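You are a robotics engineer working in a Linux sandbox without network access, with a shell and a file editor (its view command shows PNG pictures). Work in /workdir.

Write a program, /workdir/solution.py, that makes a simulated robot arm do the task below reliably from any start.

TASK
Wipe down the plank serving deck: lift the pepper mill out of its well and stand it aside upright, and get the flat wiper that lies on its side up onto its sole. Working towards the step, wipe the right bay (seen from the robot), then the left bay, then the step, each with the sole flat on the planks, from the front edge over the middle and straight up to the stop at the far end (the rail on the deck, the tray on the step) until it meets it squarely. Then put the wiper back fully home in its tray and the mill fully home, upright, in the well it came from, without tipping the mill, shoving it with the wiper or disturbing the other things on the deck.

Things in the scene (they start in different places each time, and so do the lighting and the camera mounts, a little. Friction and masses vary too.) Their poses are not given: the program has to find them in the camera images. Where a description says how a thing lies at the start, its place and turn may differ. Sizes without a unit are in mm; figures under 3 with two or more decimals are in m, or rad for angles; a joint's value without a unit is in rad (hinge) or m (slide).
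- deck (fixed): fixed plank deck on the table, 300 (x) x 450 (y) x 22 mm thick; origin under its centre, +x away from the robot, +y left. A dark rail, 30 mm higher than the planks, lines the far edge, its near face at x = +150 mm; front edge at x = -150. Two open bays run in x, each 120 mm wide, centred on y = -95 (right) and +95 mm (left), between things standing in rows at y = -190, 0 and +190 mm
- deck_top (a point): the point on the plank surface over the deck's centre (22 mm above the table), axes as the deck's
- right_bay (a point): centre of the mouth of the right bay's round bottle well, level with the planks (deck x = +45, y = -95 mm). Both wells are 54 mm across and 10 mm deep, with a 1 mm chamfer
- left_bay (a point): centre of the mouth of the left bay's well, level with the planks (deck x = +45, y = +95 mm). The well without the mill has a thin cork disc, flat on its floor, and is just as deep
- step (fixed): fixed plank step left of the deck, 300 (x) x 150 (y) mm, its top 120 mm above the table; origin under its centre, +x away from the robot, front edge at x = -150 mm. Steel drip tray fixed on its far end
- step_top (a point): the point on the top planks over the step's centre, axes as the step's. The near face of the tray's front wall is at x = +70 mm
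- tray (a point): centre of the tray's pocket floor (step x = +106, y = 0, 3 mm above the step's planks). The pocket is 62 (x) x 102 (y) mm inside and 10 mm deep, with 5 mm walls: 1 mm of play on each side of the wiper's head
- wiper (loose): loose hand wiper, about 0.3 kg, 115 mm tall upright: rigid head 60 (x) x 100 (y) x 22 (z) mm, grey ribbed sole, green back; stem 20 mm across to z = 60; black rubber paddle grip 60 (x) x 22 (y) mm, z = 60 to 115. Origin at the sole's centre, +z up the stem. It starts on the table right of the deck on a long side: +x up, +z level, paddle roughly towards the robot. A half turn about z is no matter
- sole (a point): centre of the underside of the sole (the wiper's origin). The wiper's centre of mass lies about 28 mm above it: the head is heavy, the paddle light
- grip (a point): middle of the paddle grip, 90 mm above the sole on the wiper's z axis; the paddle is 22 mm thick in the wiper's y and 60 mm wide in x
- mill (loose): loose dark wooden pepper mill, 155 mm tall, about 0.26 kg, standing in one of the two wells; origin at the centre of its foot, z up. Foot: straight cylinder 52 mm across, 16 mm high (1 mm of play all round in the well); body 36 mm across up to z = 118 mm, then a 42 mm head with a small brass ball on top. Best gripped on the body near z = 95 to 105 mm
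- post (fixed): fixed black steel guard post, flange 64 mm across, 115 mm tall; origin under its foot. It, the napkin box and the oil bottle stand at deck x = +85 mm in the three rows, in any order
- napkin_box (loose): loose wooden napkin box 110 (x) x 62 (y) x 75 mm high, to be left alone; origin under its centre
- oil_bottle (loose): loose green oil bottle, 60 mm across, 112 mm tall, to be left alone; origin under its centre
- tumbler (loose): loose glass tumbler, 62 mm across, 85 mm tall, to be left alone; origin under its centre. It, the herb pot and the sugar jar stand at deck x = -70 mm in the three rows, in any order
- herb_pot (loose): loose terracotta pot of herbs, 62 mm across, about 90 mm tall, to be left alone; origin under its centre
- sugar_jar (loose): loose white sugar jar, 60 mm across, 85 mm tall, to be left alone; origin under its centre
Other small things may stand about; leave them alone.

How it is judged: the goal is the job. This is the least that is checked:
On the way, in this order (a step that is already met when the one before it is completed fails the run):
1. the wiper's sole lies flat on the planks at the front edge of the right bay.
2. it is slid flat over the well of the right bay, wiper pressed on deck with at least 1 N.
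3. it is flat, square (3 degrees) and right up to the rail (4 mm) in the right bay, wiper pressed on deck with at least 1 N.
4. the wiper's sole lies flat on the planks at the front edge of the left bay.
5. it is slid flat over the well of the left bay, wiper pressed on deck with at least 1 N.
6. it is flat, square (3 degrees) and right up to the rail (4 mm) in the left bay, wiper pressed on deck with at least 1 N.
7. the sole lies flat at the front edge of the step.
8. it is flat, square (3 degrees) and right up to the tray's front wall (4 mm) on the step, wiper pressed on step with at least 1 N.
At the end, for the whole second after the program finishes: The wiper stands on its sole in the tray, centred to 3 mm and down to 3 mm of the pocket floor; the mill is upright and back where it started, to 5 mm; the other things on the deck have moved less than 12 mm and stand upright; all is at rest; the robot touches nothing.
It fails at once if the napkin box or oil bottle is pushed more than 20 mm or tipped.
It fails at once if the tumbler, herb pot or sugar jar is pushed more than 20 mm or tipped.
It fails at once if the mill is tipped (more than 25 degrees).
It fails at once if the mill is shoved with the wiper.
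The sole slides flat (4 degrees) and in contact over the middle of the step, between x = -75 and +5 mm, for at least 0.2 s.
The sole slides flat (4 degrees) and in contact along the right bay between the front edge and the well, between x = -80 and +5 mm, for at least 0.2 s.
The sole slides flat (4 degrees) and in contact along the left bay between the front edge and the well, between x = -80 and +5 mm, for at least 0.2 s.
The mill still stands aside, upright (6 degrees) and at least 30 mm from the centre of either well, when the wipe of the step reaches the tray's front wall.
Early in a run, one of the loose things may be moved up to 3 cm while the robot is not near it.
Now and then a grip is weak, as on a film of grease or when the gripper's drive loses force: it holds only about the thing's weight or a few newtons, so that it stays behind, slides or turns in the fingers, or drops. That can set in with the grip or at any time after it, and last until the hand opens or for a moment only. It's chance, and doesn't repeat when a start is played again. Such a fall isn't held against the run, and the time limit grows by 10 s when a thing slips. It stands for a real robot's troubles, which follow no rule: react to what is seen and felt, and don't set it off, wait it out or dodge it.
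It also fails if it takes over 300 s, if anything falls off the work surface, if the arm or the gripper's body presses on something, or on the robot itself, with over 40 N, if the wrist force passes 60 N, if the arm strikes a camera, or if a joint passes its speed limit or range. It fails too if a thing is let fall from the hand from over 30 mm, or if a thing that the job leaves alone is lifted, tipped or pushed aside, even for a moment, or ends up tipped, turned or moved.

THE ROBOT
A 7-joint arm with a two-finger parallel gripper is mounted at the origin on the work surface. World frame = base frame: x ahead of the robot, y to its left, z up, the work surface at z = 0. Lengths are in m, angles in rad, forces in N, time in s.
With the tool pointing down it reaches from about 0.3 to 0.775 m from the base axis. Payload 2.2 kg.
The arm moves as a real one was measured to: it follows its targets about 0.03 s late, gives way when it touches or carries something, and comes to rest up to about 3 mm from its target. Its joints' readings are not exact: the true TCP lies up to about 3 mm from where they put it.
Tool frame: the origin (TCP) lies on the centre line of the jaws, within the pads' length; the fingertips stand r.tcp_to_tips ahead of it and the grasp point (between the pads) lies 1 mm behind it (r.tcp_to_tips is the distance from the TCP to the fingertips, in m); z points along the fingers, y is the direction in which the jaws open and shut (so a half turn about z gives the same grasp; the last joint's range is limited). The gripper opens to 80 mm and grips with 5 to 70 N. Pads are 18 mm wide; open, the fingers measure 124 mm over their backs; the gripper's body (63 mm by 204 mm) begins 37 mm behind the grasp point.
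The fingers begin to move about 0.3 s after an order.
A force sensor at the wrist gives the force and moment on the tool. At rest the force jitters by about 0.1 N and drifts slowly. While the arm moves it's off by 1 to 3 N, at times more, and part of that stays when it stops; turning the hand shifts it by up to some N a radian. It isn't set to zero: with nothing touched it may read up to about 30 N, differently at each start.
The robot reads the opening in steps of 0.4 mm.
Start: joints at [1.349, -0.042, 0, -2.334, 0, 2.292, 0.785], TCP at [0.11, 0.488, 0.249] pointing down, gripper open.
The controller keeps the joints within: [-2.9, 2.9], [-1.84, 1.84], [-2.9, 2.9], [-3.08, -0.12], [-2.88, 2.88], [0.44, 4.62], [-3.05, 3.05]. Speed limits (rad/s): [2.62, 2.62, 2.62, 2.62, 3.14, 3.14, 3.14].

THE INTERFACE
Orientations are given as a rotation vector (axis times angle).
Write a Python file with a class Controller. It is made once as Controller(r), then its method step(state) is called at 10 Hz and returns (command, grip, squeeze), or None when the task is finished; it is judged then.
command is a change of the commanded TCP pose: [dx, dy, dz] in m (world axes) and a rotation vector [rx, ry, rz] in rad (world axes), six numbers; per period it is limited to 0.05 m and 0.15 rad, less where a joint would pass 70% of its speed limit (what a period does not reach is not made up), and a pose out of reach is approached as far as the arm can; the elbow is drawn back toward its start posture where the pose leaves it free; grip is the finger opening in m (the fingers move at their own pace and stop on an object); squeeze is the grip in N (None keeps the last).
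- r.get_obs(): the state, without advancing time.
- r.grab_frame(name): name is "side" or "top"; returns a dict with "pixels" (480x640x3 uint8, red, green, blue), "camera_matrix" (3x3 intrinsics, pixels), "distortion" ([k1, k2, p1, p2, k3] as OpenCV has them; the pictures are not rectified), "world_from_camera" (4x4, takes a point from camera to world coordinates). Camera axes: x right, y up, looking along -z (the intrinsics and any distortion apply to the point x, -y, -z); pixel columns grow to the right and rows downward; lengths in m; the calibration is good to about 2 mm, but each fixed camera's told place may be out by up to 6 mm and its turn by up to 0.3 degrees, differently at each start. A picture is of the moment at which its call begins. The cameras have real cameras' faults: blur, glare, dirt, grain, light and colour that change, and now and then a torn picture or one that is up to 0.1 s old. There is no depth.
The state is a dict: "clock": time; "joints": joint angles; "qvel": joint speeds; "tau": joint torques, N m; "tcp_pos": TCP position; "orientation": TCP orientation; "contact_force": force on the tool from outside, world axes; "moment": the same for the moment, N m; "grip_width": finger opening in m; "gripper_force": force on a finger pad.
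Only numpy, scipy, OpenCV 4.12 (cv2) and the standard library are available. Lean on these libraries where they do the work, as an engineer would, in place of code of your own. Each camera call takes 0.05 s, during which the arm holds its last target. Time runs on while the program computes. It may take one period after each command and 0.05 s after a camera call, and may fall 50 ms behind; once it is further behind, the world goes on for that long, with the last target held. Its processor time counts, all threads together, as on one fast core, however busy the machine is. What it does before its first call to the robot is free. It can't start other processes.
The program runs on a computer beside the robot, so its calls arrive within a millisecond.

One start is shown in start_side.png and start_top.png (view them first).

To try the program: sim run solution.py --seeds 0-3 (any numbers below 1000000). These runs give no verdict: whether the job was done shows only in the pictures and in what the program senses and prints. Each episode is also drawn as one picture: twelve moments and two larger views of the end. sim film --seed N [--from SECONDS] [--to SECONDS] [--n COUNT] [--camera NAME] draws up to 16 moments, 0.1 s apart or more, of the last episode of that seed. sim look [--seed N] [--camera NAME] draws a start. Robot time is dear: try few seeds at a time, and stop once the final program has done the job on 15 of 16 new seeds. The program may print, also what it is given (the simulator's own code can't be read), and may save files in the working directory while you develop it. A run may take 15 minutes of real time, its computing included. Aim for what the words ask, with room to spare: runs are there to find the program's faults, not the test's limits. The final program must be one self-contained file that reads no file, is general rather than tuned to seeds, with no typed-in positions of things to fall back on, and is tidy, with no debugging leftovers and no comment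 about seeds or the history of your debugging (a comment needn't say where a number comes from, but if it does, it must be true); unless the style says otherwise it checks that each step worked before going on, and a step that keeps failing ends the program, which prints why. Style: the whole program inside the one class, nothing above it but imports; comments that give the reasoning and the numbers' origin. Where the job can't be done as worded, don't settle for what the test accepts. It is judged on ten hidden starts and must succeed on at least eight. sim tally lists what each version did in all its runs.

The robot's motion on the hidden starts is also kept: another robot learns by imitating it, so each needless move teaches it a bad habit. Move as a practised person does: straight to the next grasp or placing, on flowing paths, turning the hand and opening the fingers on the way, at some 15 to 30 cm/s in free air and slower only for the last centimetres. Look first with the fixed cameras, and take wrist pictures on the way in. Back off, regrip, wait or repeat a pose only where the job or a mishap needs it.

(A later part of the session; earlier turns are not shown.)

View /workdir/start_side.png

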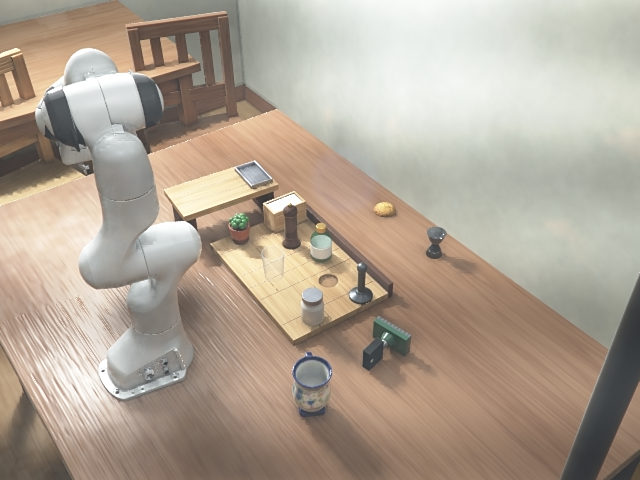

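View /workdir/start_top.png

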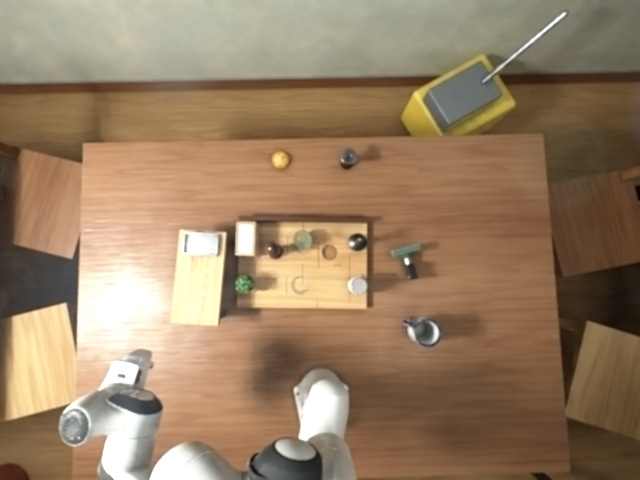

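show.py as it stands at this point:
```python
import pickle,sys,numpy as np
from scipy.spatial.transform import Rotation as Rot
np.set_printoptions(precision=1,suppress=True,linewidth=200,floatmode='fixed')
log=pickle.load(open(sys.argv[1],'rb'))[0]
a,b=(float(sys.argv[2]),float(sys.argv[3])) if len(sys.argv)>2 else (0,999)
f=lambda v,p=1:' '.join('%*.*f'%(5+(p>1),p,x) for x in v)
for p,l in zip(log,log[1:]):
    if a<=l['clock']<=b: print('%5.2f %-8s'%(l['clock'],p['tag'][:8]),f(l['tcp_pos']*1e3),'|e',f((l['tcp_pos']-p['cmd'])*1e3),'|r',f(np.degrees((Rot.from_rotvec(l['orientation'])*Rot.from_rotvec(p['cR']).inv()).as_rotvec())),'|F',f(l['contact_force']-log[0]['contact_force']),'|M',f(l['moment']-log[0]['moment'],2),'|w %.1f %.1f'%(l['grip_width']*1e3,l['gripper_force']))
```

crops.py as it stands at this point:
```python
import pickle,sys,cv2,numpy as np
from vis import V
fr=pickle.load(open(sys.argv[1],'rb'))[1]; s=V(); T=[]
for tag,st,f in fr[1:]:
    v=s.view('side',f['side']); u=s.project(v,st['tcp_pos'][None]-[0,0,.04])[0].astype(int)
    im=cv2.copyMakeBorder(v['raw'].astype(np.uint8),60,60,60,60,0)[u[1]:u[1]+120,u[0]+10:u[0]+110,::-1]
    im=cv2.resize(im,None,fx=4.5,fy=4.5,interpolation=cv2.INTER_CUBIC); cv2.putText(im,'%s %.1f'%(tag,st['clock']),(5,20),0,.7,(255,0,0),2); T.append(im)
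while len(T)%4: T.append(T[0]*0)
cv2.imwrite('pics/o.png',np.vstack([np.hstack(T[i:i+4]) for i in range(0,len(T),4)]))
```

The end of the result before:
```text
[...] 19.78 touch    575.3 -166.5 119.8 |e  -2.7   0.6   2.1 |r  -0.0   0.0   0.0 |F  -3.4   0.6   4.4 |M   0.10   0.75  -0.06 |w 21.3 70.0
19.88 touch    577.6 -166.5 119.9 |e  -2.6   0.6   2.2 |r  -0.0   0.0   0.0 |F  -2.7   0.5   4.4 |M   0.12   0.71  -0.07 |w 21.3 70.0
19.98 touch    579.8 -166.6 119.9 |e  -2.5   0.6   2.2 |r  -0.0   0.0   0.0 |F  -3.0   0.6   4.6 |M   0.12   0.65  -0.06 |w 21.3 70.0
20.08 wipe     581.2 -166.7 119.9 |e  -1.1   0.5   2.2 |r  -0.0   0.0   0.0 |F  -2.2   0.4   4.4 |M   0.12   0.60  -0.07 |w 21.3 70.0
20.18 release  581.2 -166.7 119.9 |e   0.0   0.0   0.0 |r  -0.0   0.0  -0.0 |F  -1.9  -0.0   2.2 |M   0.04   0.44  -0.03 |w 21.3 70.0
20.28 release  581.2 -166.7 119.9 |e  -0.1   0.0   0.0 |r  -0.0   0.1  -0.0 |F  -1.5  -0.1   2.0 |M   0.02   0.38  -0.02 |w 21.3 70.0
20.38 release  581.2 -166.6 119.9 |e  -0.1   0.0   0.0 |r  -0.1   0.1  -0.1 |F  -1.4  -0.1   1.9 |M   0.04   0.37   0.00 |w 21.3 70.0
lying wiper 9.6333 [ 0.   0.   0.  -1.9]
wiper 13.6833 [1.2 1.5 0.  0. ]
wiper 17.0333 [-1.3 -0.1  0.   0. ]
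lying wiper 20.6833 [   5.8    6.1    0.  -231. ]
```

```bash
cd /workdir && L=$(ls logs/*86147*.pkl); python3 show.py $L 11.5 14.6; echo; python3 show.py logs/1799224593945653420.pkl 11.5 14.6; python3 - <<'E'
import pickle,glob,numpy as np
np.set_printoptions(precision=2,suppress=True,linewidth=200)
# torque about the grip during each stroke
for fn in sorted(glob.glob('/workdir/logs/*.pkl'))[-50:]:
  log,fr,info=pickle.load(open(fn,'rb'))
  out=[];cur=[]
  for i,l in enumerate(log):
    on=l['tag']=='move' and l['gripper_force']>50 and l['grip_width']<.025 and .0012<l['tcp_pos'][2]-l['cmd'][2]<.0035 and abs(l['cmd'][2]-log[i-1]['cmd'][2])<.0004 and l['cmd'][0]>log[i-1]['cmd'][0]+.004
    if on: cur.append(i)
    elif len(cur)>6:
      j=max(k for k in range(cur[0]) if log[k]['tag']=='move' and log[k+1]['tag']=='touch')
      F=np.mean([log[k]['contact_force'] for k in cur],0)-np.mean([log[k]['contact_force'] for k in (j-1,j,j+1)],0); M=np.mean([log[k]['moment'] for k in cur],0)-log[j]['moment']
      out.append('%.0fs %.2f'%(l['clock'],M[1]+.21*F[0])); cur=[]
    else: cur=[]
  print(fn[-12:-4],info['deck'][:2],out)
E
```

```text
11.58 close    426.8 -450.3  34.5 |e  -0.5   1.5   0.5 |r   0.0   0.1   0.0 |F   0.4   0.5   0.0 |M   0.03  -0.03  -0.00 |w 40.3 0.0
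11.68 close    426.8 -450.3  34.5 |e  -0.5   1.5   0.5 |r   0.0   0.1   0.0 |F   0.5   0.3   0.2 |M   0.04  -0.02   0.00 |w 30.4 0.0
11.78 close    426.8 -450.4  34.5 |e  -0.5   1.4   0.5 |r   0.0   0.1  -0.0 |F   0.4  -0.1  -0.5 |M  -0.04  -0.05  -0.01 |w 22.1 5.0
11.88 right_wi 427.1 -450.5  34.7 |e  -1.1   1.1  -1.5 |r  -0.0   0.0  -0.0 |F  -0.6   0.5  -1.0 |M   0.06   0.14  -0.01 |w 22.1 5.0
11.98 right_wi 429.0 -450.8  37.0 |e  -1.6   0.5  -5.0 |r  -0.1  -0.1  -0.0 |F   0.0   0.2  -3.3 |M  -0.01   0.11  -0.03 |w 22.1 5.0
12.08 right_wi 433.3 -450.5  45.2 |e  -1.9   0.2  -5.5 |r  -0.1  -0.2   0.0 |F  -0.3   0.9  -2.5 |M   0.05   0.01   0.01 |w 22.1 5.0
12.18 right_wi 440.0 -449.4  57.3 |e  -2.3   0.2  -3.9 |r  -0.1  -0.2   0.0 |F   0.3  -0.3  -1.6 |M   0.02  -0.00  -0.01 |w 22.1 5.0
12.28 right_wi 449.1 -447.9  69.0 |e  -3.1   0.4  -3.3 |r  -0.1  -0.3   0.0 |F  -0.3  -0.0  -1.5 |M  -0.05   0.06  -0.03 |w 22.1 5.0
12.38 right_wi 460.7 -446.2  79.4 |e  -4.1   0.4  -3.2 |r  -0.1  -0.3   0.0 |F  -0.2  -0.7  -1.1 |M  -0.08   0.13  -0.04 |w 22.1 5.0
12.48 right_wi 474.7 -443.5  89.3 |e  -4.8   1.0  -2.1 |r  -0.1  -0.3   0.0 |F   0.6  -0.3  -1.2 |M  -0.01  -0.00  -0.02 |w 22.1 5.0
12.58 right_wi 490.5 -440.1  97.2 |e  -5.1   2.1  -0.5 |r  -0.0  -0.3   0.1 |F   0.0   0.2  -1.4 |M   0.03  -0.00  -0.02 |w 22.1 5.0
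12.68 right_wi 506.6 -437.6 101.0 |e  -5.1   2.4  -0.3 |r  -0.0  -0.2   0.1 |F  -0.2   0.4  -1.7 |M   0.03   0.03  -0.01 |w 22.1 5.0
12.78 right_wi 521.9 -435.6 101.9 |e  -4.8   2.3  -0.7 |r   0.0  -0.2   0.1 |F   0.2  -0.7  -2.3 |M   0.05   0.04  -0.01 |w 22.1 5.0
12.88 right_wi 535.3 -433.9 101.0 |e  -4.3   2.2  -0.9 |r   0.0  -0.1   0.1 |F   0.1  -0.1  -1.9 |M   0.01   0.08   0.00 |w 22.1 5.0
12.98 right_wi 546.3 -432.6  99.4 |e  -3.3   2.0  -0.8 |r  -0.0  -0.1   0.0 |F   0.1  -0.1  -2.2 |M   0.04   0.05  -0.02 |w 22.1 5.0
13.08 right_wi 553.8 -431.9  97.8 |e  -2.0   1.9  -0.9 |r   0.0  -0.1   0.0 |F   0.4   0.5  -1.9 |M   0.07   0.07  -0.00 |w 22.1 5.0
13.18 right_wi 557.5 -431.6  96.7 |e  -0.6   1.9  -1.3 |r   0.0  -0.0   0.0 |F   0.1   0.8  -1.6 |M   0.13   0.03  -0.02 |w 22.1 5.0
13.28 right_wi 558.4 -432.4  97.5 |e   0.4   1.1  -0.5 |r  -0.1  -0.1   0.0 |F   0.1   0.2   0.8 |M   0.01  -0.05  -0.00 |w 26.1 0.0
13.38 close    558.2 -432.6  97.7 |e   0.2   0.8  -0.3 |r  -0.0  -0.1  -0.0 |F  -0.1   0.2  -0.2 |M   0.03  -0.01  -0.01 |w 26.9 0.0
13.48 close    558.2 -432.7  97.6 |e   0.1   0.8  -0.4 |r  -0.0  -0.1   0.0 |F   0.3   0.3  -0.0 |M   0.04  -0.03  -0.01 |w 26.9 0.0
13.58 close    558.1 -432.7  97.6 |e   0.1   0.8  -0.4 |r  -0.1  -0.1   0.0 |F  -0.2   0.3   0.1 |M   0.04  -0.03  -0.02 |w 26.9 0.0
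13.68 close    558.2 -432.5  97.6 |e   0.1   1.0  -0.4 |r  -0.0  -0.0   0.0 |F   0.5  -0.1  -0.6 |M  -0.06  -0.08  -0.01 |w 21.3 70.1
13.83 move     558.2 -432.5  97.7 |e   0.2   1.0  -1.5 |r  -0.0   0.1   0.0 |F   0.2   0.3  -1.6 |M   0.04  -0.08   0.01 |w 21.3 70.0
13.93 move     558.2 -432.8  98.7 |e   0.1   0.6  -5.0 |r  -0.0   0.3   0.0 |F   0.4   0.3  -4.1 |M   0.06  -0.03  -0.01 |w 21.3 70.0
14.03 move     558.6 -433.8 105.6 |e   0.6  -0.3  -8.1 |r  -0.2   0.1   0.1 |F   0.7  -0.1  -5.1 |M   0.01  -0.06   0.00 |w 21.3 70.0
14.13 move     558.7 -433.9 121.2 |e   0.8  -0.5  -9.3 |r  -0.3  -0.1   0.1 |F   0.9   0.9  -4.1 |M   0.03  -0.04  -0.01 |w 21.3 70.0
14.23 move     558.5 -433.4 143.9 |e   0.8  -0.2  -9.1 |r  -0.2  -0.1   0.1 |F   0.4  -0.2  -3.7 |M   0.02  -0.05  -0.01 |w 21.3 70.0
14.33 move     557.7 -432.6 170.1 |e   1.1  -0.5  -8.8 |r  -0.2  -0.1   0.1 |F   0.7   0.0  -4.6 |M   0.02  -0.06  -0.00 |w 21.3 70.0
14.43 move     555.3 -430.2 197.0 |e   2.4  -2.5  -7.6 |r  -0.1  -0.1   0.1 |F   0.9  -0.4  -3.2 |M  -0.05  -0.11  -0.01 |w 21.3 70.0
14.53 move     549.7 -423.6 221.0 |e   4.5  -4.9  -5.1 |r  -0.0  -0.1   0.1 |F   1.3  -0.3  -3.5 |M  -0.11  -0.13   0.01 |w 21.3 70.0

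11.50 close    426.8 -450.3  34.6 |e  -0.6   1.5   0.6 |r   0.0   0.1   0.0 |F   0.4   0.3   0.1 |M   0.04  -0.02  -0.01 |w 49.8 0.0
11.60 close    426.8 -450.3  34.5 |e  -0.5   1.5   0.5 |r   0.0   0.1   0.0 |F   0.2   0.4   0.1 |M   0.03  -0.03  -0.00 |w 40.3 0.0
11.70 close    426.8 -450.3  34.5 |e  -0.5   1.5   0.5 |r   0.0   0.1   0.0 |F  -0.0   0.3   0.1 |M   0.04  -0.02   0.00 |w 30.4 0.0
11.80 close    426.8 -450.4  34.5 |e  -0.5   1.4   0.5 |r   0.0   0.1  -0.0 |F   0.6  -0.1  -0.7 |M  -0.04  -0.05  -0.01 |w 22.1 5.0
11.90 right_wi 427.1 -450.5  34.7 |e  -1.1   1.1  -1.5 |r  -0.0   0.0  -0.0 |F  -0.4   0.3  -1.0 |M   0.06   0.14  -0.01 |w 22.1 5.0
12.00 right_wi 429.0 -450.8  37.0 |e  -1.6   0.5  -5.0 |r  -0.1  -0.1  -0.0 |F  -0.2   0.1  -2.8 |M  -0.01   0.11  -0.03 |w 22.1 5.0
12.10 right_wi 433.3 -450.5  45.2 |e  -1.9   0.2  -5.5 |r  -0.1  -0.2   0.0 |F  -0.4   0.3  -2.3 |M   0.05   0.02   0.01 |w 22.1 5.0
12.20 right_wi 440.0 -449.4  57.3 |e  -2.3   0.2  -3.9 |r  -0.1  -0.2   0.0 |F   0.7  -0.4  -2.0 |M   0.02  -0.00  -0.01 |w 22.1 5.0
12.30 right_wi 449.1 -447.9  69.0 |e  -3.1   0.4  -3.3 |r  -0.1  -0.3   0.0 |F  -0.5   0.1  -1.1 |M  -0.05   0.06  -0.03 |w 22.1 5.0
12.40 right_wi 460.7 -446.2  79.4 |e  -4.1   0.4  -3.2 |r  -0.1  -0.3   0.0 |F  -0.5  -0.5  -1.1 |M  -0.08   0.13  -0.04 |w 22.1 5.0
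12.50 right_wi 474.7 -443.5  89.3 |e  -4.8   1.0  -2.1 |r  -0.1  -0.3   0.0 |F   0.5  -0.5  -1.8 |M  -0.01  -0.00  -0.02 |w 22.1 5.0
12.60 right_wi 490.5 -440.1  97.2 |e  -5.1   2.1  -0.5 |r  -0.0  -0.3   0.1 |F  -0.3  -0.3  -1.3 |M   0.03  -0.00  -0.02 |w 22.1 5.0
12.70 right_wi 506.6 -437.6 101.0 |e  -5.1   2.4  -0.3 |r  -0.0  -0.2   0.1 |F  -0.6   0.1  -1.5 |M   0.04   0.03  -0.01 |w 22.1 5.0
12.80 right_wi 521.9 -435.6 101.9 |e  -4.8   2.3  -0.7 |r   0.0  -0.2   0.1 |F   0.3  -0.1  -2.4 |M   0.05   0.04  -0.01 |w 22.1 5.0
12.90 right_wi 535.3 -433.9 101.0 |e  -4.3   2.2  -0.9 |r   0.0  -0.1   0.1 |F   0.6  -0.3  -1.7 |M   0.02   0.08   0.00 |w 22.1 5.0
13.00 right_wi 546.3 -432.6  99.4 |e  -3.3   2.0  -0.8 |r  -0.0  -0.1   0.0 |F   0.4  -0.1  -2.3 |M   0.03   0.05  -0.02 |w 22.1 5.0
13.10 right_wi 553.8 -431.9  97.8 |e  -2.0   1.9  -0.9 |r   0.0  -0.1   0.0 |F   0.0   0.6  -1.9 |M   0.07   0.07  -0.00 |w 22.1 5.0
13.20 right_wi 557.5 -431.6  96.7 |e  -0.6   1.9  -1.3 |r   0.0  -0.0   0.0 |F   0.3   1.1  -1.4 |M   0.13   0.03  -0.02 |w 22.1 5.0
13.30 right_wi 558.4 -432.4  97.5 |e   0.4   1.1  -0.5 |r  -0.1  -0.1   0.0 |F   0.4   0.1   0.5 |M   0.01  -0.05  -0.00 |w 26.1 0.0
13.40 close    558.2 -432.6  97.7 |e   0.2   0.8  -0.3 |r  -0.0  -0.1  -0.0 |F  -0.0   0.2  -0.5 |M   0.03  -0.01  -0.01 |w 26.9 0.0
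13.50 close    558.2 -432.7  97.6 |e   0.1   0.8  -0.4 |r  -0.0  -0.1   0.0 |F  -0.1   0.6  -0.1 |M   0.04  -0.03  -0.01 |w 26.9 0.0
13.60 close    558.1 -432.7  97.6 |e   0.1   0.8  -0.4 |r  -0.1  -0.1   0.0 |F  -0.1   0.3  -0.2 |M   0.04  -0.03  -0.02 |w 26.9 0.0
13.70 close    558.2 -432.5  97.6 |e   0.1   1.0  -0.4 |r  -0.0  -0.0   0.0 |F   0.5  -0.3  -0.9 |M  -0.06  -0.08  -0.01 |w 21.3 70.1
13.85 move     558.2 -432.5  97.7 |e   0.2   1.0  -1.5 |r  -0.0   0.1   0.0 |F   0.2   0.5  -1.5 |M   0.04  -0.08   0.01 |w 21.3 70.0
13.95 move     558.1 -432.8  98.7 |e   0.1   0.6  -5.0 |r  -0.0   0.3   0.0 |F   0.1   0.4  -4.2 |M   0.06  -0.02  -0.01 |w 21.3 70.0
14.05 move     558.6 -433.8 105.6 |e   0.6  -0.3  -8.1 |r  -0.2   0.1   0.1 |F   0.3   0.1  -5.1 |M   0.01  -0.06   0.00 |w 21.3 70.0
14.15 move     558.7 -433.9 121.2 |e   0.8  -0.5  -9.3 |r  -0.3  -0.1   0.1 |F   0.6   0.3  -4.5 |M   0.03  -0.04  -0.01 |w 21.3 70.0
14.25 move     558.5 -433.5 143.8 |e   0.8  -0.2  -9.1 |r  -0.2  -0.1   0.1 |F   0.2   0.5  -4.0 |M   0.02  -0.05  -0.01 |w 21.3 70.0
14.35 move     557.7 -432.6 170.0 |e   1.1  -0.5  -8.8 |r  -0.2  -0.1   0.1 |F   0.4   0.1  -4.3 |M   0.02  -0.06  -0.00 |w 21.3 70.0
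14.45 move     555.3 -430.3 196.9 |e   2.4  -2.4  -7.6 |r  -0.1  -0.1   0.1 |F   1.1  -0.7  -3.2 |M  -0.05  -0.11  -0.01 |w 21.3 70.0
14.55 move     549.7 -423.6 220.9 |e   4.5  -4.9  -5.1 |r  -0.0  -0.1   0.1 |F   1.1  -0.5  -3.3 |M  -0.11  -0.13   0.00 |w 21.3 70.0
56996770 [0.53 0.02] ['18s 0.06']
41088537 [ 0.55 -0.04] ['19s 0.24', '24s 0.17', '29s 0.12']
67204149 [0.48 0.1 ] ['18s 0.14', '23s 0.19', '28s 0.03']
30009363 [0.53 0.02] ['18s 0.32', '24s 0.36', '28s 0.37']
71022712 [ 0.5  -0.03] ['21s 0.39', '26s 0.35', '31s 0.33']
61206049 [0.48 0.1 ] ['18s 0.31', '23s 0.45', '28s 0.28']
49688381 [ 0.55 -0.04] ['19s 0.38', '24s 0.51', '29s 0.41']
95354669 [ 0.44 -0.01] ['19s 0.29', '24s 0.38', '29s 0.32']
50979484 [0.45 0.02] ['19s 0.36', '24s 0.33', '29s 0.30']
84213973 [0.51 0.08] ['21s 0.32', '27s 0.39', '32s 0.37']
83856188 [ 0.44 -0.08] ['23s 0.25', '28s 0.34', '33s 0.33']
09248595 [0.45 0.08] ['18s 0.31', '24s 0.32', '29s 0.26']
90585841 [ 0.47 -0.04] ['19s 0.36', '25s 0.35', '30s 0.31']
82442802 [0.51 0.09] ['19s 0.28', '24s 0.37', '29s 0.34']
44560968 [0.46 0.13] ['18s 0.31', '24s 0.40', '29s 0.28']
75803576 [0.48 0.08] ['19s 0.33', '24s 0.37', '29s 0.23']
11475237 [0.51 0.1 ] ['19s 0.33', '24s 0.30', '29s 0.40']
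74782166 [ 0.45 -0.08] ['19s 0.37', '25s 0.34', '30s 0.37']
77020222 [0.46 0.13] ['18s 0.37', '24s 0.42', '29s 0.35']
03649501 [0.51 0.09] ['19s 0.31', '24s 0.42', '29s 0.38']
56390304 [0.48 0.08] ['19s 0.29', '24s 0.41', '29s 0.25']
57281290 [ 0.45 -0.08] ['37s 0.32', '42s 0.30', '47s 0.36']
57142679 [0.48 0.08] ['19s 0.28', '24s 0.37', '29s 0.32']
54456699 [0.51 0.09] ['19s 0.29', '24s 0.43', '29s 0.37']
54921350 [0.46 0.13] ['18s 0.31', '24s 0.40', '29s 0.28']
02082042 [ 0.45 -0.08] ['19s 0.36', '25s 0.26', '30s 0.39']
11464468 [ 0.51 -0.06] ['19s 0.29', '28s 0.34', '33s 0.38', '38s 0.36']
49749117 [ 0.47 -0.07] ['32s 0.31', '38s 0.38', '43s 0.38']
35932042 [0.55 0.02] ['22s 0.33', '27s 0.34', '32s 0.20']
95559371 [0.51 0.05] ['19s 0.32', '23s 0.30', '41s 0.37', '46s 0.33']
23263944 [0.44 0.03] []
12326930 [ 0.47 -0.1 ] ['19s 0.37']
92999312 [ 0.44 -0.03] ['19s 0.02', '24s 0.11', '29s 0.05', '42s 0.26']
23038609 [0.44 0.03] ['18s 0.30', '24s 0.29', '29s 0.24']
07605115 [ 0.47 -0.1 ] ['19s 0.37', '25s 0.45', '30s 0.29']
74424174 [ 0.44 -0.03] ['19s 0.04', '29s 0.31', '34s 0.33', '39s 0.30']
30319113 [ 0.44 -0.03] ['19s 0.35', '24s 0.32', '29s 0.36']
17533100 [0.44 0.03] ['19s 0.24', '24s 0.33', '29s 0.22']
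28382148 [0.55 0.02] ['19s -0.05', '27s 0.23', '32s 0.24', '37s 0.29']
16576710 [0.51 0.05] ['32s 0.21', '38s 0.22', '43s 0.27']
20239141 [0.55 0.02] ['19s 0.18', '25s 0.27', '30s 0.29']
28838478 [ 0.5  -0.03] ['19s 0.33', '24s 0.31', '30s 0.28']
84343714 [0.53 0.03] ['23s 0.30', '29s 0.27', '34s 0.26']
45653420 [ 0.45 -0.07] ['19s 0.26', '25s 0.33', '30s 0.31']
88297247 [0.46 0.13] ['18s 0.18', '24s 0.31', '29s 0.18']
01514114 [0.51 0.09] ['19s 0.22', '24s 0.29', '29s 0.28']
36869936 [ 0.45 -0.08] ['19s 0.23', '25s 0.14', '30s 0.29']
35400393 [0.48 0.08] ['19s 0.21', '24s 0.27', '29s 0.18']
76463771 [ 0.45 -0.07] ['19s 0.01', '27s 0.23', '33s 0.32', '38s 0.25']
21553174 [0.55 0.02] ['19s 0.26', '25s 0.25', '30s 0.21']
```

```bash
cd /workdir && sim run solution.py --seeds 104-107 | grep -v "drawn\|printed"
```

```text
seed 104: ran (41.99 s, 0.99 s of it while the program computed)
  peaks (forces smoothed over 0.04 s; joint_speed as a share of its limit): {'wrist_N': 9.67, 'joint_speed': 0.39}
    8.1 s, mill aside: done
    Wiped with 6.0 N; met the stop +1.0 mm from where it was seen.
    19.3 s, right bay: done
    Wiped with 6.0 N; met the stop +1.4 mm from where it was seen.
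    24.9 s, left bay: done
    Wiped with 6.1 N; met the stop +1.7 mm from where it was seen.
    33.0 s, step and tray: done
    40.6 s, mill home: done
    Finished.
seed 105: ran (41.23 s, 0.93 s of it while the program computed)
  peaks (forces smoothed over 0.04 s; joint_speed as a share of its limit): {'wrist_N': 11.01, 'joint_speed': 0.4}
    7.7 s, mill aside: done
    Wiped with 6.3 N; met the stop +1.2 mm from where it was seen.
    19.5 s, right bay: done
    Wiped with 6.3 N; met the stop +1.1 mm from where it was seen.
    25.0 s, left bay: done
    Wiped with 6.6 N; met the stop +1.8 mm from where it was seen.
    32.9 s, step and tray: done
    39.9 s, mill home: done
    Finished.
seed 106: ran (43.91 s, 0.96 s of it while the program computed)
  peaks (forces smoothed over 0.04 s; joint_speed as a share of its limit): {'wrist_N': 9.71, 'joint_speed': 0.39}
    8.0 s, mill aside: done
    13.7 s, right bay: the grip went weak at the lift
    Wiped with 6.3 N; met the stop +1.5 mm from where it was seen.
    21.6 s, right bay: done
    Wiped with 6.4 N; met the stop +1.4 mm from where it was seen.
    27.1 s, left bay: done
    Wiped with 6.6 N; met the stop +1.5 mm from where it was seen.
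    35.0 s, step and tray: done
    42.6 s, mill home: done
    Finished.
seed 107: ran (43.18 s, 0.97 s of it while the program computed)
  peaks (forces smoothed over 0.04 s; joint_speed as a share of its limit): {'wrist_N': 9.85, 'joint_speed': 0.61}
    9.0 s, mill aside: done
    Wiped with 5.9 N; met the stop +0.9 mm from where it was seen.
    20.2 s, right bay: done
    Wiped with 6.4 N; met the stop +1.3 mm from where it was seen.
    25.8 s, left bay: done
    Wiped with 6.8 N; met the stop +1.3 mm from where it was seen.
    33.5 s, step and tray: done
    41.8 s, mill home: done
    Finished.
4 run
```

```bash
cd /workdir && cat > ends.py <<'E'
import cv2,sys,glob,os,numpy as np
T=[]
for s in sys.argv[1:]:
    f=max(glob.glob(f'pics/film_*_{s}.png'),key=os.path.getmtime); im=cv2.imread(f)
    a=cv2.resize(im[770:1040,730:1070],None,fx=1.6,fy=1.6,interpolation=cv2.INTER_CUBIC); cv2.putText(a,s,(5,25),0,.9,(0,255,255),2); T.append(a)
cv2.imwrite('pics/o.png',np.vstack([np.hstack(T[i:i+2]) for i in range(0,len(T),2)]))
E
python3 ends.py 104 105 106 107; sim run solution.py --seeds 108-111 | grep -v "drawn\|printed"
```

View /workdir/pics/o.png

```text
seed 108: ran (41.47 s, 0.97 s of it while the program computed)
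  peaks (forces smoothed over 0.04 s; joint_speed as a share of its limit): {'wrist_N': 8.94, 'joint_speed': 0.37}
    7.9 s, mill aside: done
    Wiped with 5.8 N; met the stop +1.4 mm from where it was seen.
    19.0 s, right bay: done
    Wiped with 5.3 N; met the stop +1.5 mm from where it was seen.
    24.6 s, left bay: done
    Wiped with 5.9 N; met the stop +1.8 mm from where it was seen.
    32.4 s, step and tray: done
    40.1 s, mill home: done
    Finished.
seed 109: ran (41.51 s, 1.01 s of it while the program computed)
  peaks (forces smoothed over 0.04 s; joint_speed as a share of its limit): {'wrist_N': 8.91, 'joint_speed': 0.45}
    7.8 s, mill aside: done
    Wiped with 5.6 N; met the stop +1.6 mm from where it was seen.
    19.8 s, right bay: done
    Wiped with 5.8 N; met the stop +1.9 mm from where it was seen.
    25.3 s, left bay: done
    Wiped with 6.3 N; met the stop +1.8 mm from where it was seen.
    33.2 s, step and tray: done
    40.2 s, mill home: done
    Finished.
seed 110: ran (41.5 s, 1.0 s of it while the program computed)
  peaks (forces smoothed over 0.04 s; joint_speed as a share of its limit): {'wrist_N': 8.47, 'joint_speed': 0.4}
    8.0 s, mill aside: done
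    Wiped with 6.7 N; met the stop +1.5 mm from where it was seen.
    19.1 s, right bay: done
    Wiped with 6.6 N; met the stop +1.4 mm from where it was seen.
    24.7 s, left bay: done
    Wiped with 6.9 N; met the stop +1.7 mm from where it was seen.
    32.5 s, step and tray: done
    40.1 s, mill home: done
    Finished.
seed 111: ran (41.58 s, 0.97 s of it while the program computed)
  peaks (forces smoothed over 0.04 s; joint_speed as a share of its limit): {'wrist_N': 14.69, 'joint_speed': 0.4}
    8.2 s, mill aside: done
    Wiped with 6.5 N; met the stop +1.3 mm from where it was seen.
    19.3 s, right bay: done
    Wiped with 7.1 N; met the stop +1.3 mm from where it was seen.
    24.9 s, left bay: done
    Wiped with 7.0 N; met the stop +1.6 mm from where it was seen.
    32.6 s, step and tray: done
    40.2 s, mill home: done
    Finished.
4 run
```

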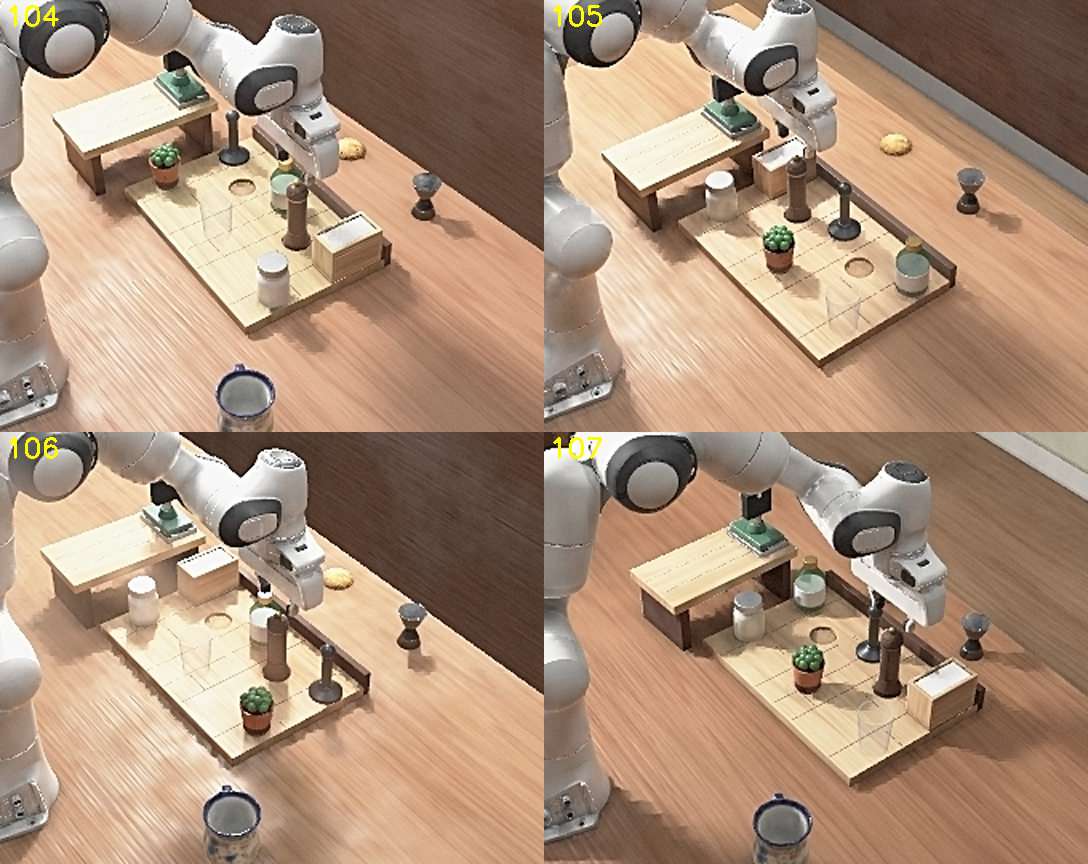

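```bash
cd /workdir && sim run solution.py --seeds 112-115 | grep -v "drawn\|printed"; python3 ends.py 108 109 110 111 112 113 114 115; sim tally | tail -1
```

View /workdir/pics/o.png

```text
seed 112: ran (43.1 s, 1.0 s of it while the program computed)
  peaks (forces smoothed over 0.04 s; joint_speed as a share of its limit): {'wrist_N': 9.39, 'joint_speed': 0.47}
    9.0 s, mill aside: done
    Wiped with 5.8 N; met the stop +1.2 mm from where it was seen.
    20.1 s, right bay: done
    Wiped with 5.7 N; met the stop +1.0 mm from where it was seen.
    25.6 s, left bay: done
    Wiped with 6.2 N; met the stop +1.4 mm from where it was seen.
    33.5 s, step and tray: done
    41.8 s, mill home: done
    Finished.
seed 113: ran (41.89 s, 0.99 s of it while the program computed)
  peaks (forces smoothed over 0.04 s; joint_speed as a share of its limit): {'wrist_N': 10.95, 'joint_speed': 0.46}
    8.4 s, mill aside: done
    Wiped with 5.3 N; met the stop +1.4 mm from where it was seen.
    19.5 s, right bay: done
    Wiped with 6.2 N; met the stop +1.5 mm from where it was seen.
    25.1 s, left bay: done
    Wiped with 6.6 N; met the stop +1.4 mm from where it was seen.
    32.9 s, step and tray: done
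    40.5 s, mill home: done
    Finished.
seed 114: ran (42.42 s, 1.02 s of it while the program computed)
  peaks (forces smoothed over 0.04 s; joint_speed as a share of its limit): {'wrist_N': 8.99, 'joint_speed': 0.48}
    8.7 s, mill aside: done
    Wiped with 5.0 N; met the stop +1.6 mm from where it was seen.
    20.1 s, right bay: done
    Wiped with 5.3 N; met the stop +1.5 mm from where it was seen.
    25.6 s, left bay: done
    Wiped with 6.1 N; met the stop +2.2 mm from where it was seen.
    33.5 s, step and tray: done
    41.1 s, mill home: done
    Finished.
seed 115: ran (41.75 s, 1.05 s of it while the program computed)
  peaks (forces smoothed over 0.04 s; joint_speed as a share of its limit): {'wrist_N': 8.72, 'joint_speed': 0.4}
    8.2 s, mill aside: done
    Wiped with 5.5 N; met the stop +1.5 mm from where it was seen.
    19.4 s, right bay: done
    Wiped with 5.5 N; met the stop +1.3 mm from where it was seen.
    24.9 s, left bay: done
    Wiped with 5.9 N; met the stop +1.8 mm from where it was seen.
    32.8 s, step and tray: done
    40.4 s, mill home: done
    Finished.
4 run
version 26, solution.py as it stands: 12 runs, on seeds 104-115; peak wrist force 15 N, highest fall 0 mm, largest shift of a thing to be left alone 1 mm
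```

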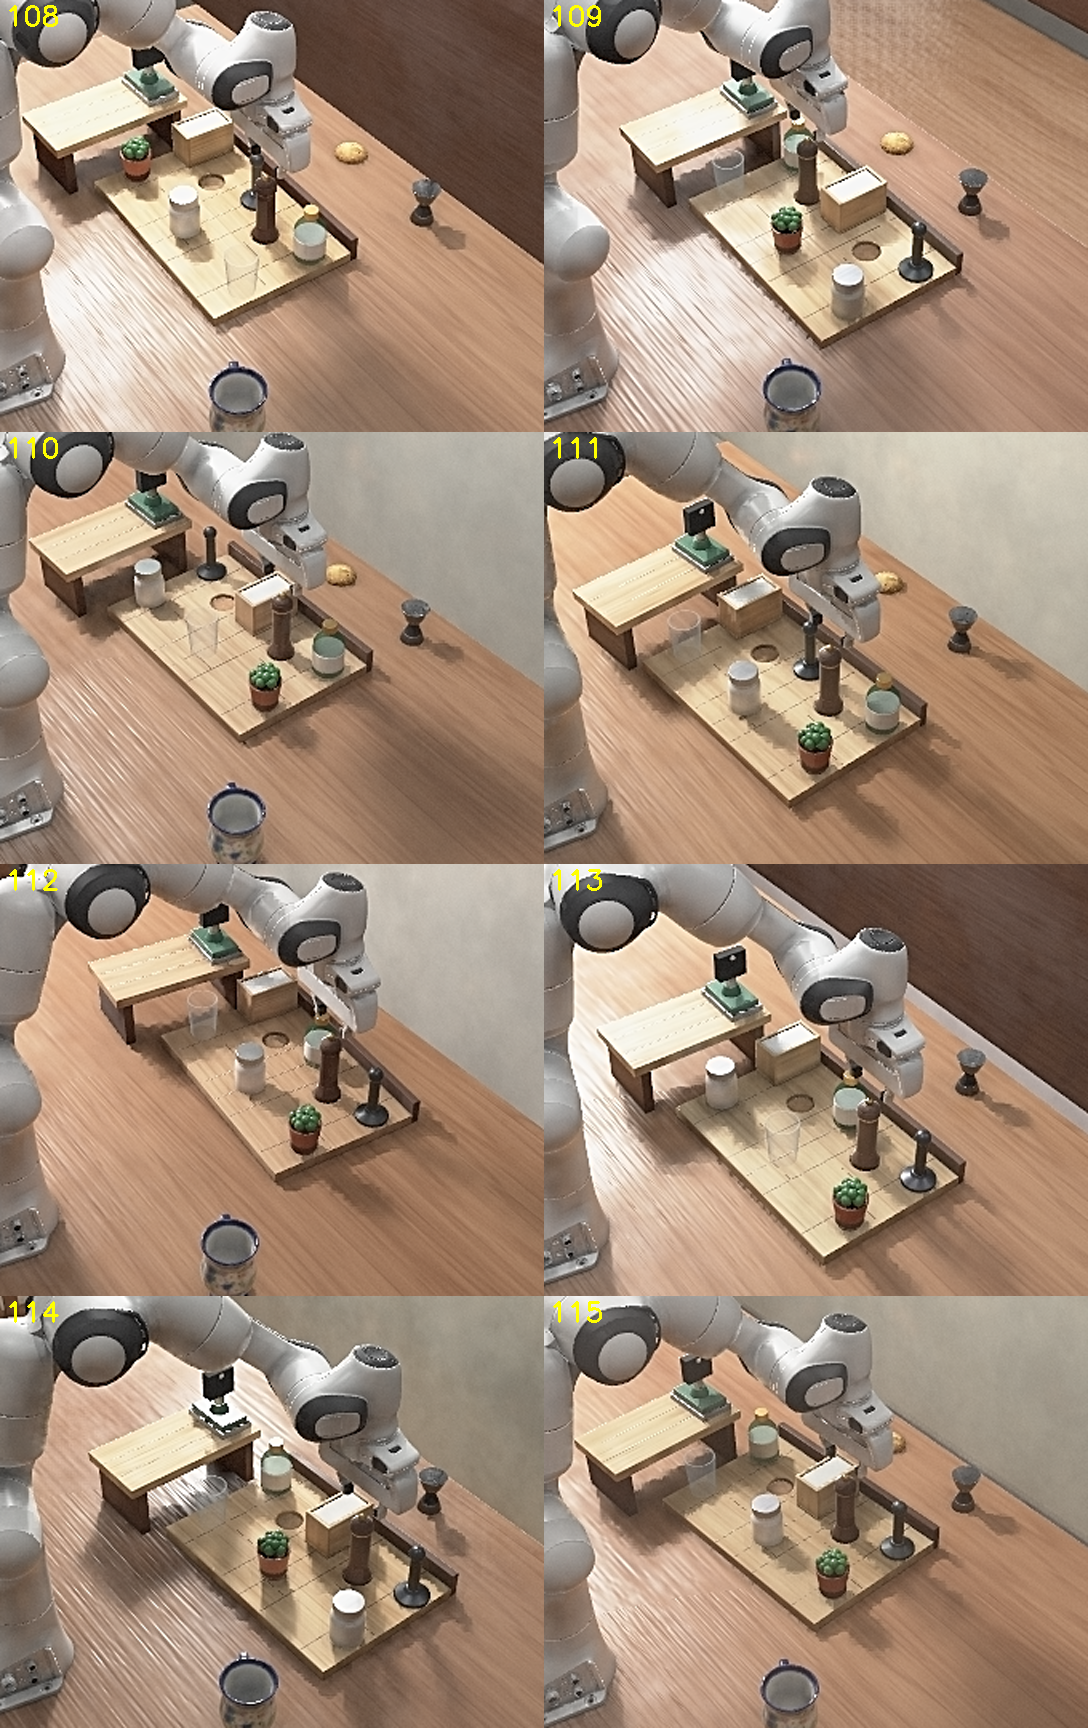

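```bash
cd /workdir && sim run solution.py --seeds 116-119 | grep -v "drawn\|printed"; python3 ends.py 116 117 118 119; sim tally | tail -1; sed -n 1,24p solution.py; sed -n 178,250p solution.py; grep -n -i "seed\|debug\|open(\|todo" solution.py; for n in $(grep -o "def [a-z_]*" solution.py | cut -c5- | sort -u); do c=$(grep -c "\b$n\b" solution.py); [ $c -lt 2 ] && echo unused $n; done; for n in $(grep -o "\b[A-Z][A-Z_]\{2,\}\b" solution.py | sort -u); do c=$(grep -c "\b$n\b" solution.py); [ $c -lt 2 ] && echo once $n; done
```

View /workdir/pics/o.png

```text
seed 116: ran (49.78 s, 1.18 s of it while the program computed)
  peaks (forces smoothed over 0.04 s; joint_speed as a share of its limit): {'wrist_N': 9.01, 'joint_speed': 0.45}
    7.7 s, mill aside: done
    20.0 s, right bay: the wiper did not meet the stop where it should
    Wiped with 6.3 N; met the stop +1.2 mm from where it was seen.
    27.9 s, right bay: done
    Wiped with 6.1 N; met the stop +1.1 mm from where it was seen.
    33.5 s, left bay: done
    Wiped with 7.0 N; met the stop +1.3 mm from where it was seen.
    41.3 s, step and tray: done
    48.4 s, mill home: done
    Finished.
seed 117: ran (41.52 s, 1.02 s of it while the program computed)
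  peaks (forces smoothed over 0.04 s; joint_speed as a share of its limit): {'wrist_N': 8.81, 'joint_speed': 0.49}
    8.0 s, mill aside: done
    Wiped with 5.1 N; met the stop +1.3 mm from where it was seen.
    19.8 s, right bay: done
    Wiped with 5.4 N; met the stop +1.4 mm from where it was seen.
    25.3 s, left bay: done
    Wiped with 6.1 N; met the stop +1.5 mm from where it was seen.
    33.2 s, step and tray: done
    40.2 s, mill home: done
    Finished.
seed 118: ran (50.7 s, 1.4 s of it while the program computed)
  peaks (forces smoothed over 0.04 s; joint_speed as a share of its limit): {'wrist_N': 10.07, 'joint_speed': 0.41}
    7.7 s, mill aside: done
    18.8 s, right bay: the grip gave way during the stroke
    Wiped with 6.3 N; met the stop -1.2 mm from where it was seen.
    27.9 s, right bay: done
    Wiped with 5.7 N; met the stop -2.5 mm from where it was seen.
    33.3 s, left bay: done
    Wiped with 6.2 N; met the stop -0.1 mm from where it was seen.
    42.4 s, step and tray: done
    49.4 s, mill home: done
    Finished.
seed 119: ran (41.73 s, 1.02 s of it while the program computed)
  peaks (forces smoothed over 0.04 s; joint_speed as a share of its limit): {'wrist_N': 9.02, 'joint_speed': 0.42}
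    7.9 s, mill aside: done
    Wiped with 5.7 N; met the stop +1.2 mm from where it was seen.
    20.0 s, right bay: done
    Wiped with 5.4 N; met the stop +1.2 mm from where it was seen.
    25.5 s, left bay: done
    Wiped with 6.0 N; met the stop +1.7 mm from where it was seen.
    33.4 s, step and tray: done
    40.4 s, mill home: done
    Finished.
4 run
version 26, solution.py as it stands: 16 runs, on seeds 104-119; peak wrist force 15 N, highest fall 0 mm, largest shift of a thing to be left alone 1 mm
from types import SimpleNamespace

import cv2
import numpy as np
from scipy.optimize import least_squares
from scipy.spatial.transform import Rotation


class Controller:
    """Wipes the serving deck, with the hand pointing straight down throughout.

    Seeing: wire-frame models of the things are fitted to the edges in both cameras' pictures.
    Moving: the job is one generator that yields a command per period, so it reads in order.
    Heights and stops are found by touch, since the cameras and the arm are each some mm out.

    A pose is [x, y, z, yaw] in the world. Lengths are in m, except in the wire frames (mm).
    """

    class Mishap(Exception):
        """A step went wrong in a way that another try may mend."""

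    class Stuck(Exception):
        """The job cannot go on."""

        self.mill = np.r_[self.well, 0.0]
        seen, score = self.locate(self.look(["side"]), "mill", self.mill, 0.02)
        if score < 0.25 or np.linalg.norm(seen[:3] - self.well) > 0.005:
            raise self.Mishap("the mill is not seen standing in its well")

    # ------------------------------------------------------------------ handling the mill

    def take_mill(self):
        grip = self.mill[:3] + self.MILL_GRIP * self.UP
        self.opening = self.OPEN
        yield from self.reach(grip, self.deck[3], squeeze=40.0)
        yield from self.close(0.033, 0.045)
        self.anchor(self.mill[:3])

    def carry_mill(self, outside, hover):
        """Between the well and a place off the deck, along the bay and over its end.

        The foot travels 18 mm above the rail. The lift is straight for its first 35 mm, so a
        mill that stays behind has left the fingers before they move sideways and could tip it.
        """
        height = self.DECK_TOP + 0.030 + 0.018
        start = self.held_point()
        route = [np.r_[start[:2], height], np.r_[hover[:2], height], hover]
        x, y, _ = self.within(self.deck, outside)
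        bay_y = self.within(self.deck, self.well)[1]
        if abs(y - bay_y) > 0.025:      # too slanting for the bay: leave it before turning
            route.insert(1, self.at(self.deck, 0.165 if x > 0 else -0.135, bay_y, height))
        yield from self.move(route, speed=self.MILL_SPEED, blend=0.024,
                             last_speed=self.TOUCH_SPEED)

    def set_mill_aside(self):
        yield from self.carry_mill(self.aside, self.aside + self.HOVER * self.UP)
        landed = yield from self.touch(self.aside, -self.UP)
        if not landed or abs(self.held_point()[2]) > 0.005:
            raise self.Mishap("the mill has slid in the fingers")
        # Pressing down pushes the hand on a little; the foot lags by about 0.6 mm per N of drag.
        self.mill = np.r_[(self.held_point() + 0.0006 * self.force())[:2], 0.0, 0.0]

    def seat_mill(self):
        """Brings the mill to its well and lowers it; True once it is in.

        If it lands on the rim, it is slid round in a widening spiral until it sinks. The turns
        are 1.6 mm apart, less than the well's 2 mm of play.
        """
        # Sinking slowly, the arm was found to hang back about 1 mm towards its base.
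        aim = self.well + 0.001 * np.r_[self.well[:2], 0.0] / np.linalg.norm(self.well[:2])
        yield from self.carry_mill(self.mill[:3], aim + (self.SOCKET_DEPTH + self.HOVER) * self.UP)
        if not (yield from self.touch(aim, -self.UP, self.SOCKET_DEPTH)):
            raise self.Mishap("the mill has slid in the fingers")
        # On the rim it stops 9 mm high. At any other height it is in, if lower in the fingers.
        if abs(self.held_point()[2] - self.WELL_FLOOR - 0.009) > 0.003:
            return True

        centre, angle, radius = np.array(self.state["tcp_pos"]), 0.0, 0.0015
        while radius < 0.011:
            z = self.state["tcp_pos"][2]
            spot = centre + radius * self.turn(angle)[:, 0]
            yield self.command(np.r_[spot[:2], z - self.PRESS_DEPTH])
            self.check_held()
            # Friction is 3 N at most, so a harder push sideways is from the well's wall.
            if z < centre[2] - 0.003 or np.linalg.norm(self.force()[:2]) > 8.0:
                yield self.command(self.state["tcp_pos"])
                return (yield from self.touch(self.well, -self.UP, 2 * self.SOCKET_DEPTH))
            if self.state["tcp_pos"][2] > z - 0.0004:       # it is given time while it sinks
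                angle += min(0.002 / radius, 0.8)
                radius = 0.0015 + 0.0016 * angle / (2 * np.pi)
        return False

    def recheck_mill(self):
        seen, score = self.locate(self.look(), "mill", self.mill, 0.045)
        if score > 0.3:
            self.note_mill(seen)

unused __init__
once INTER_CUBIC
once MORPH_ELLIPSE
once TM_CCORR
```

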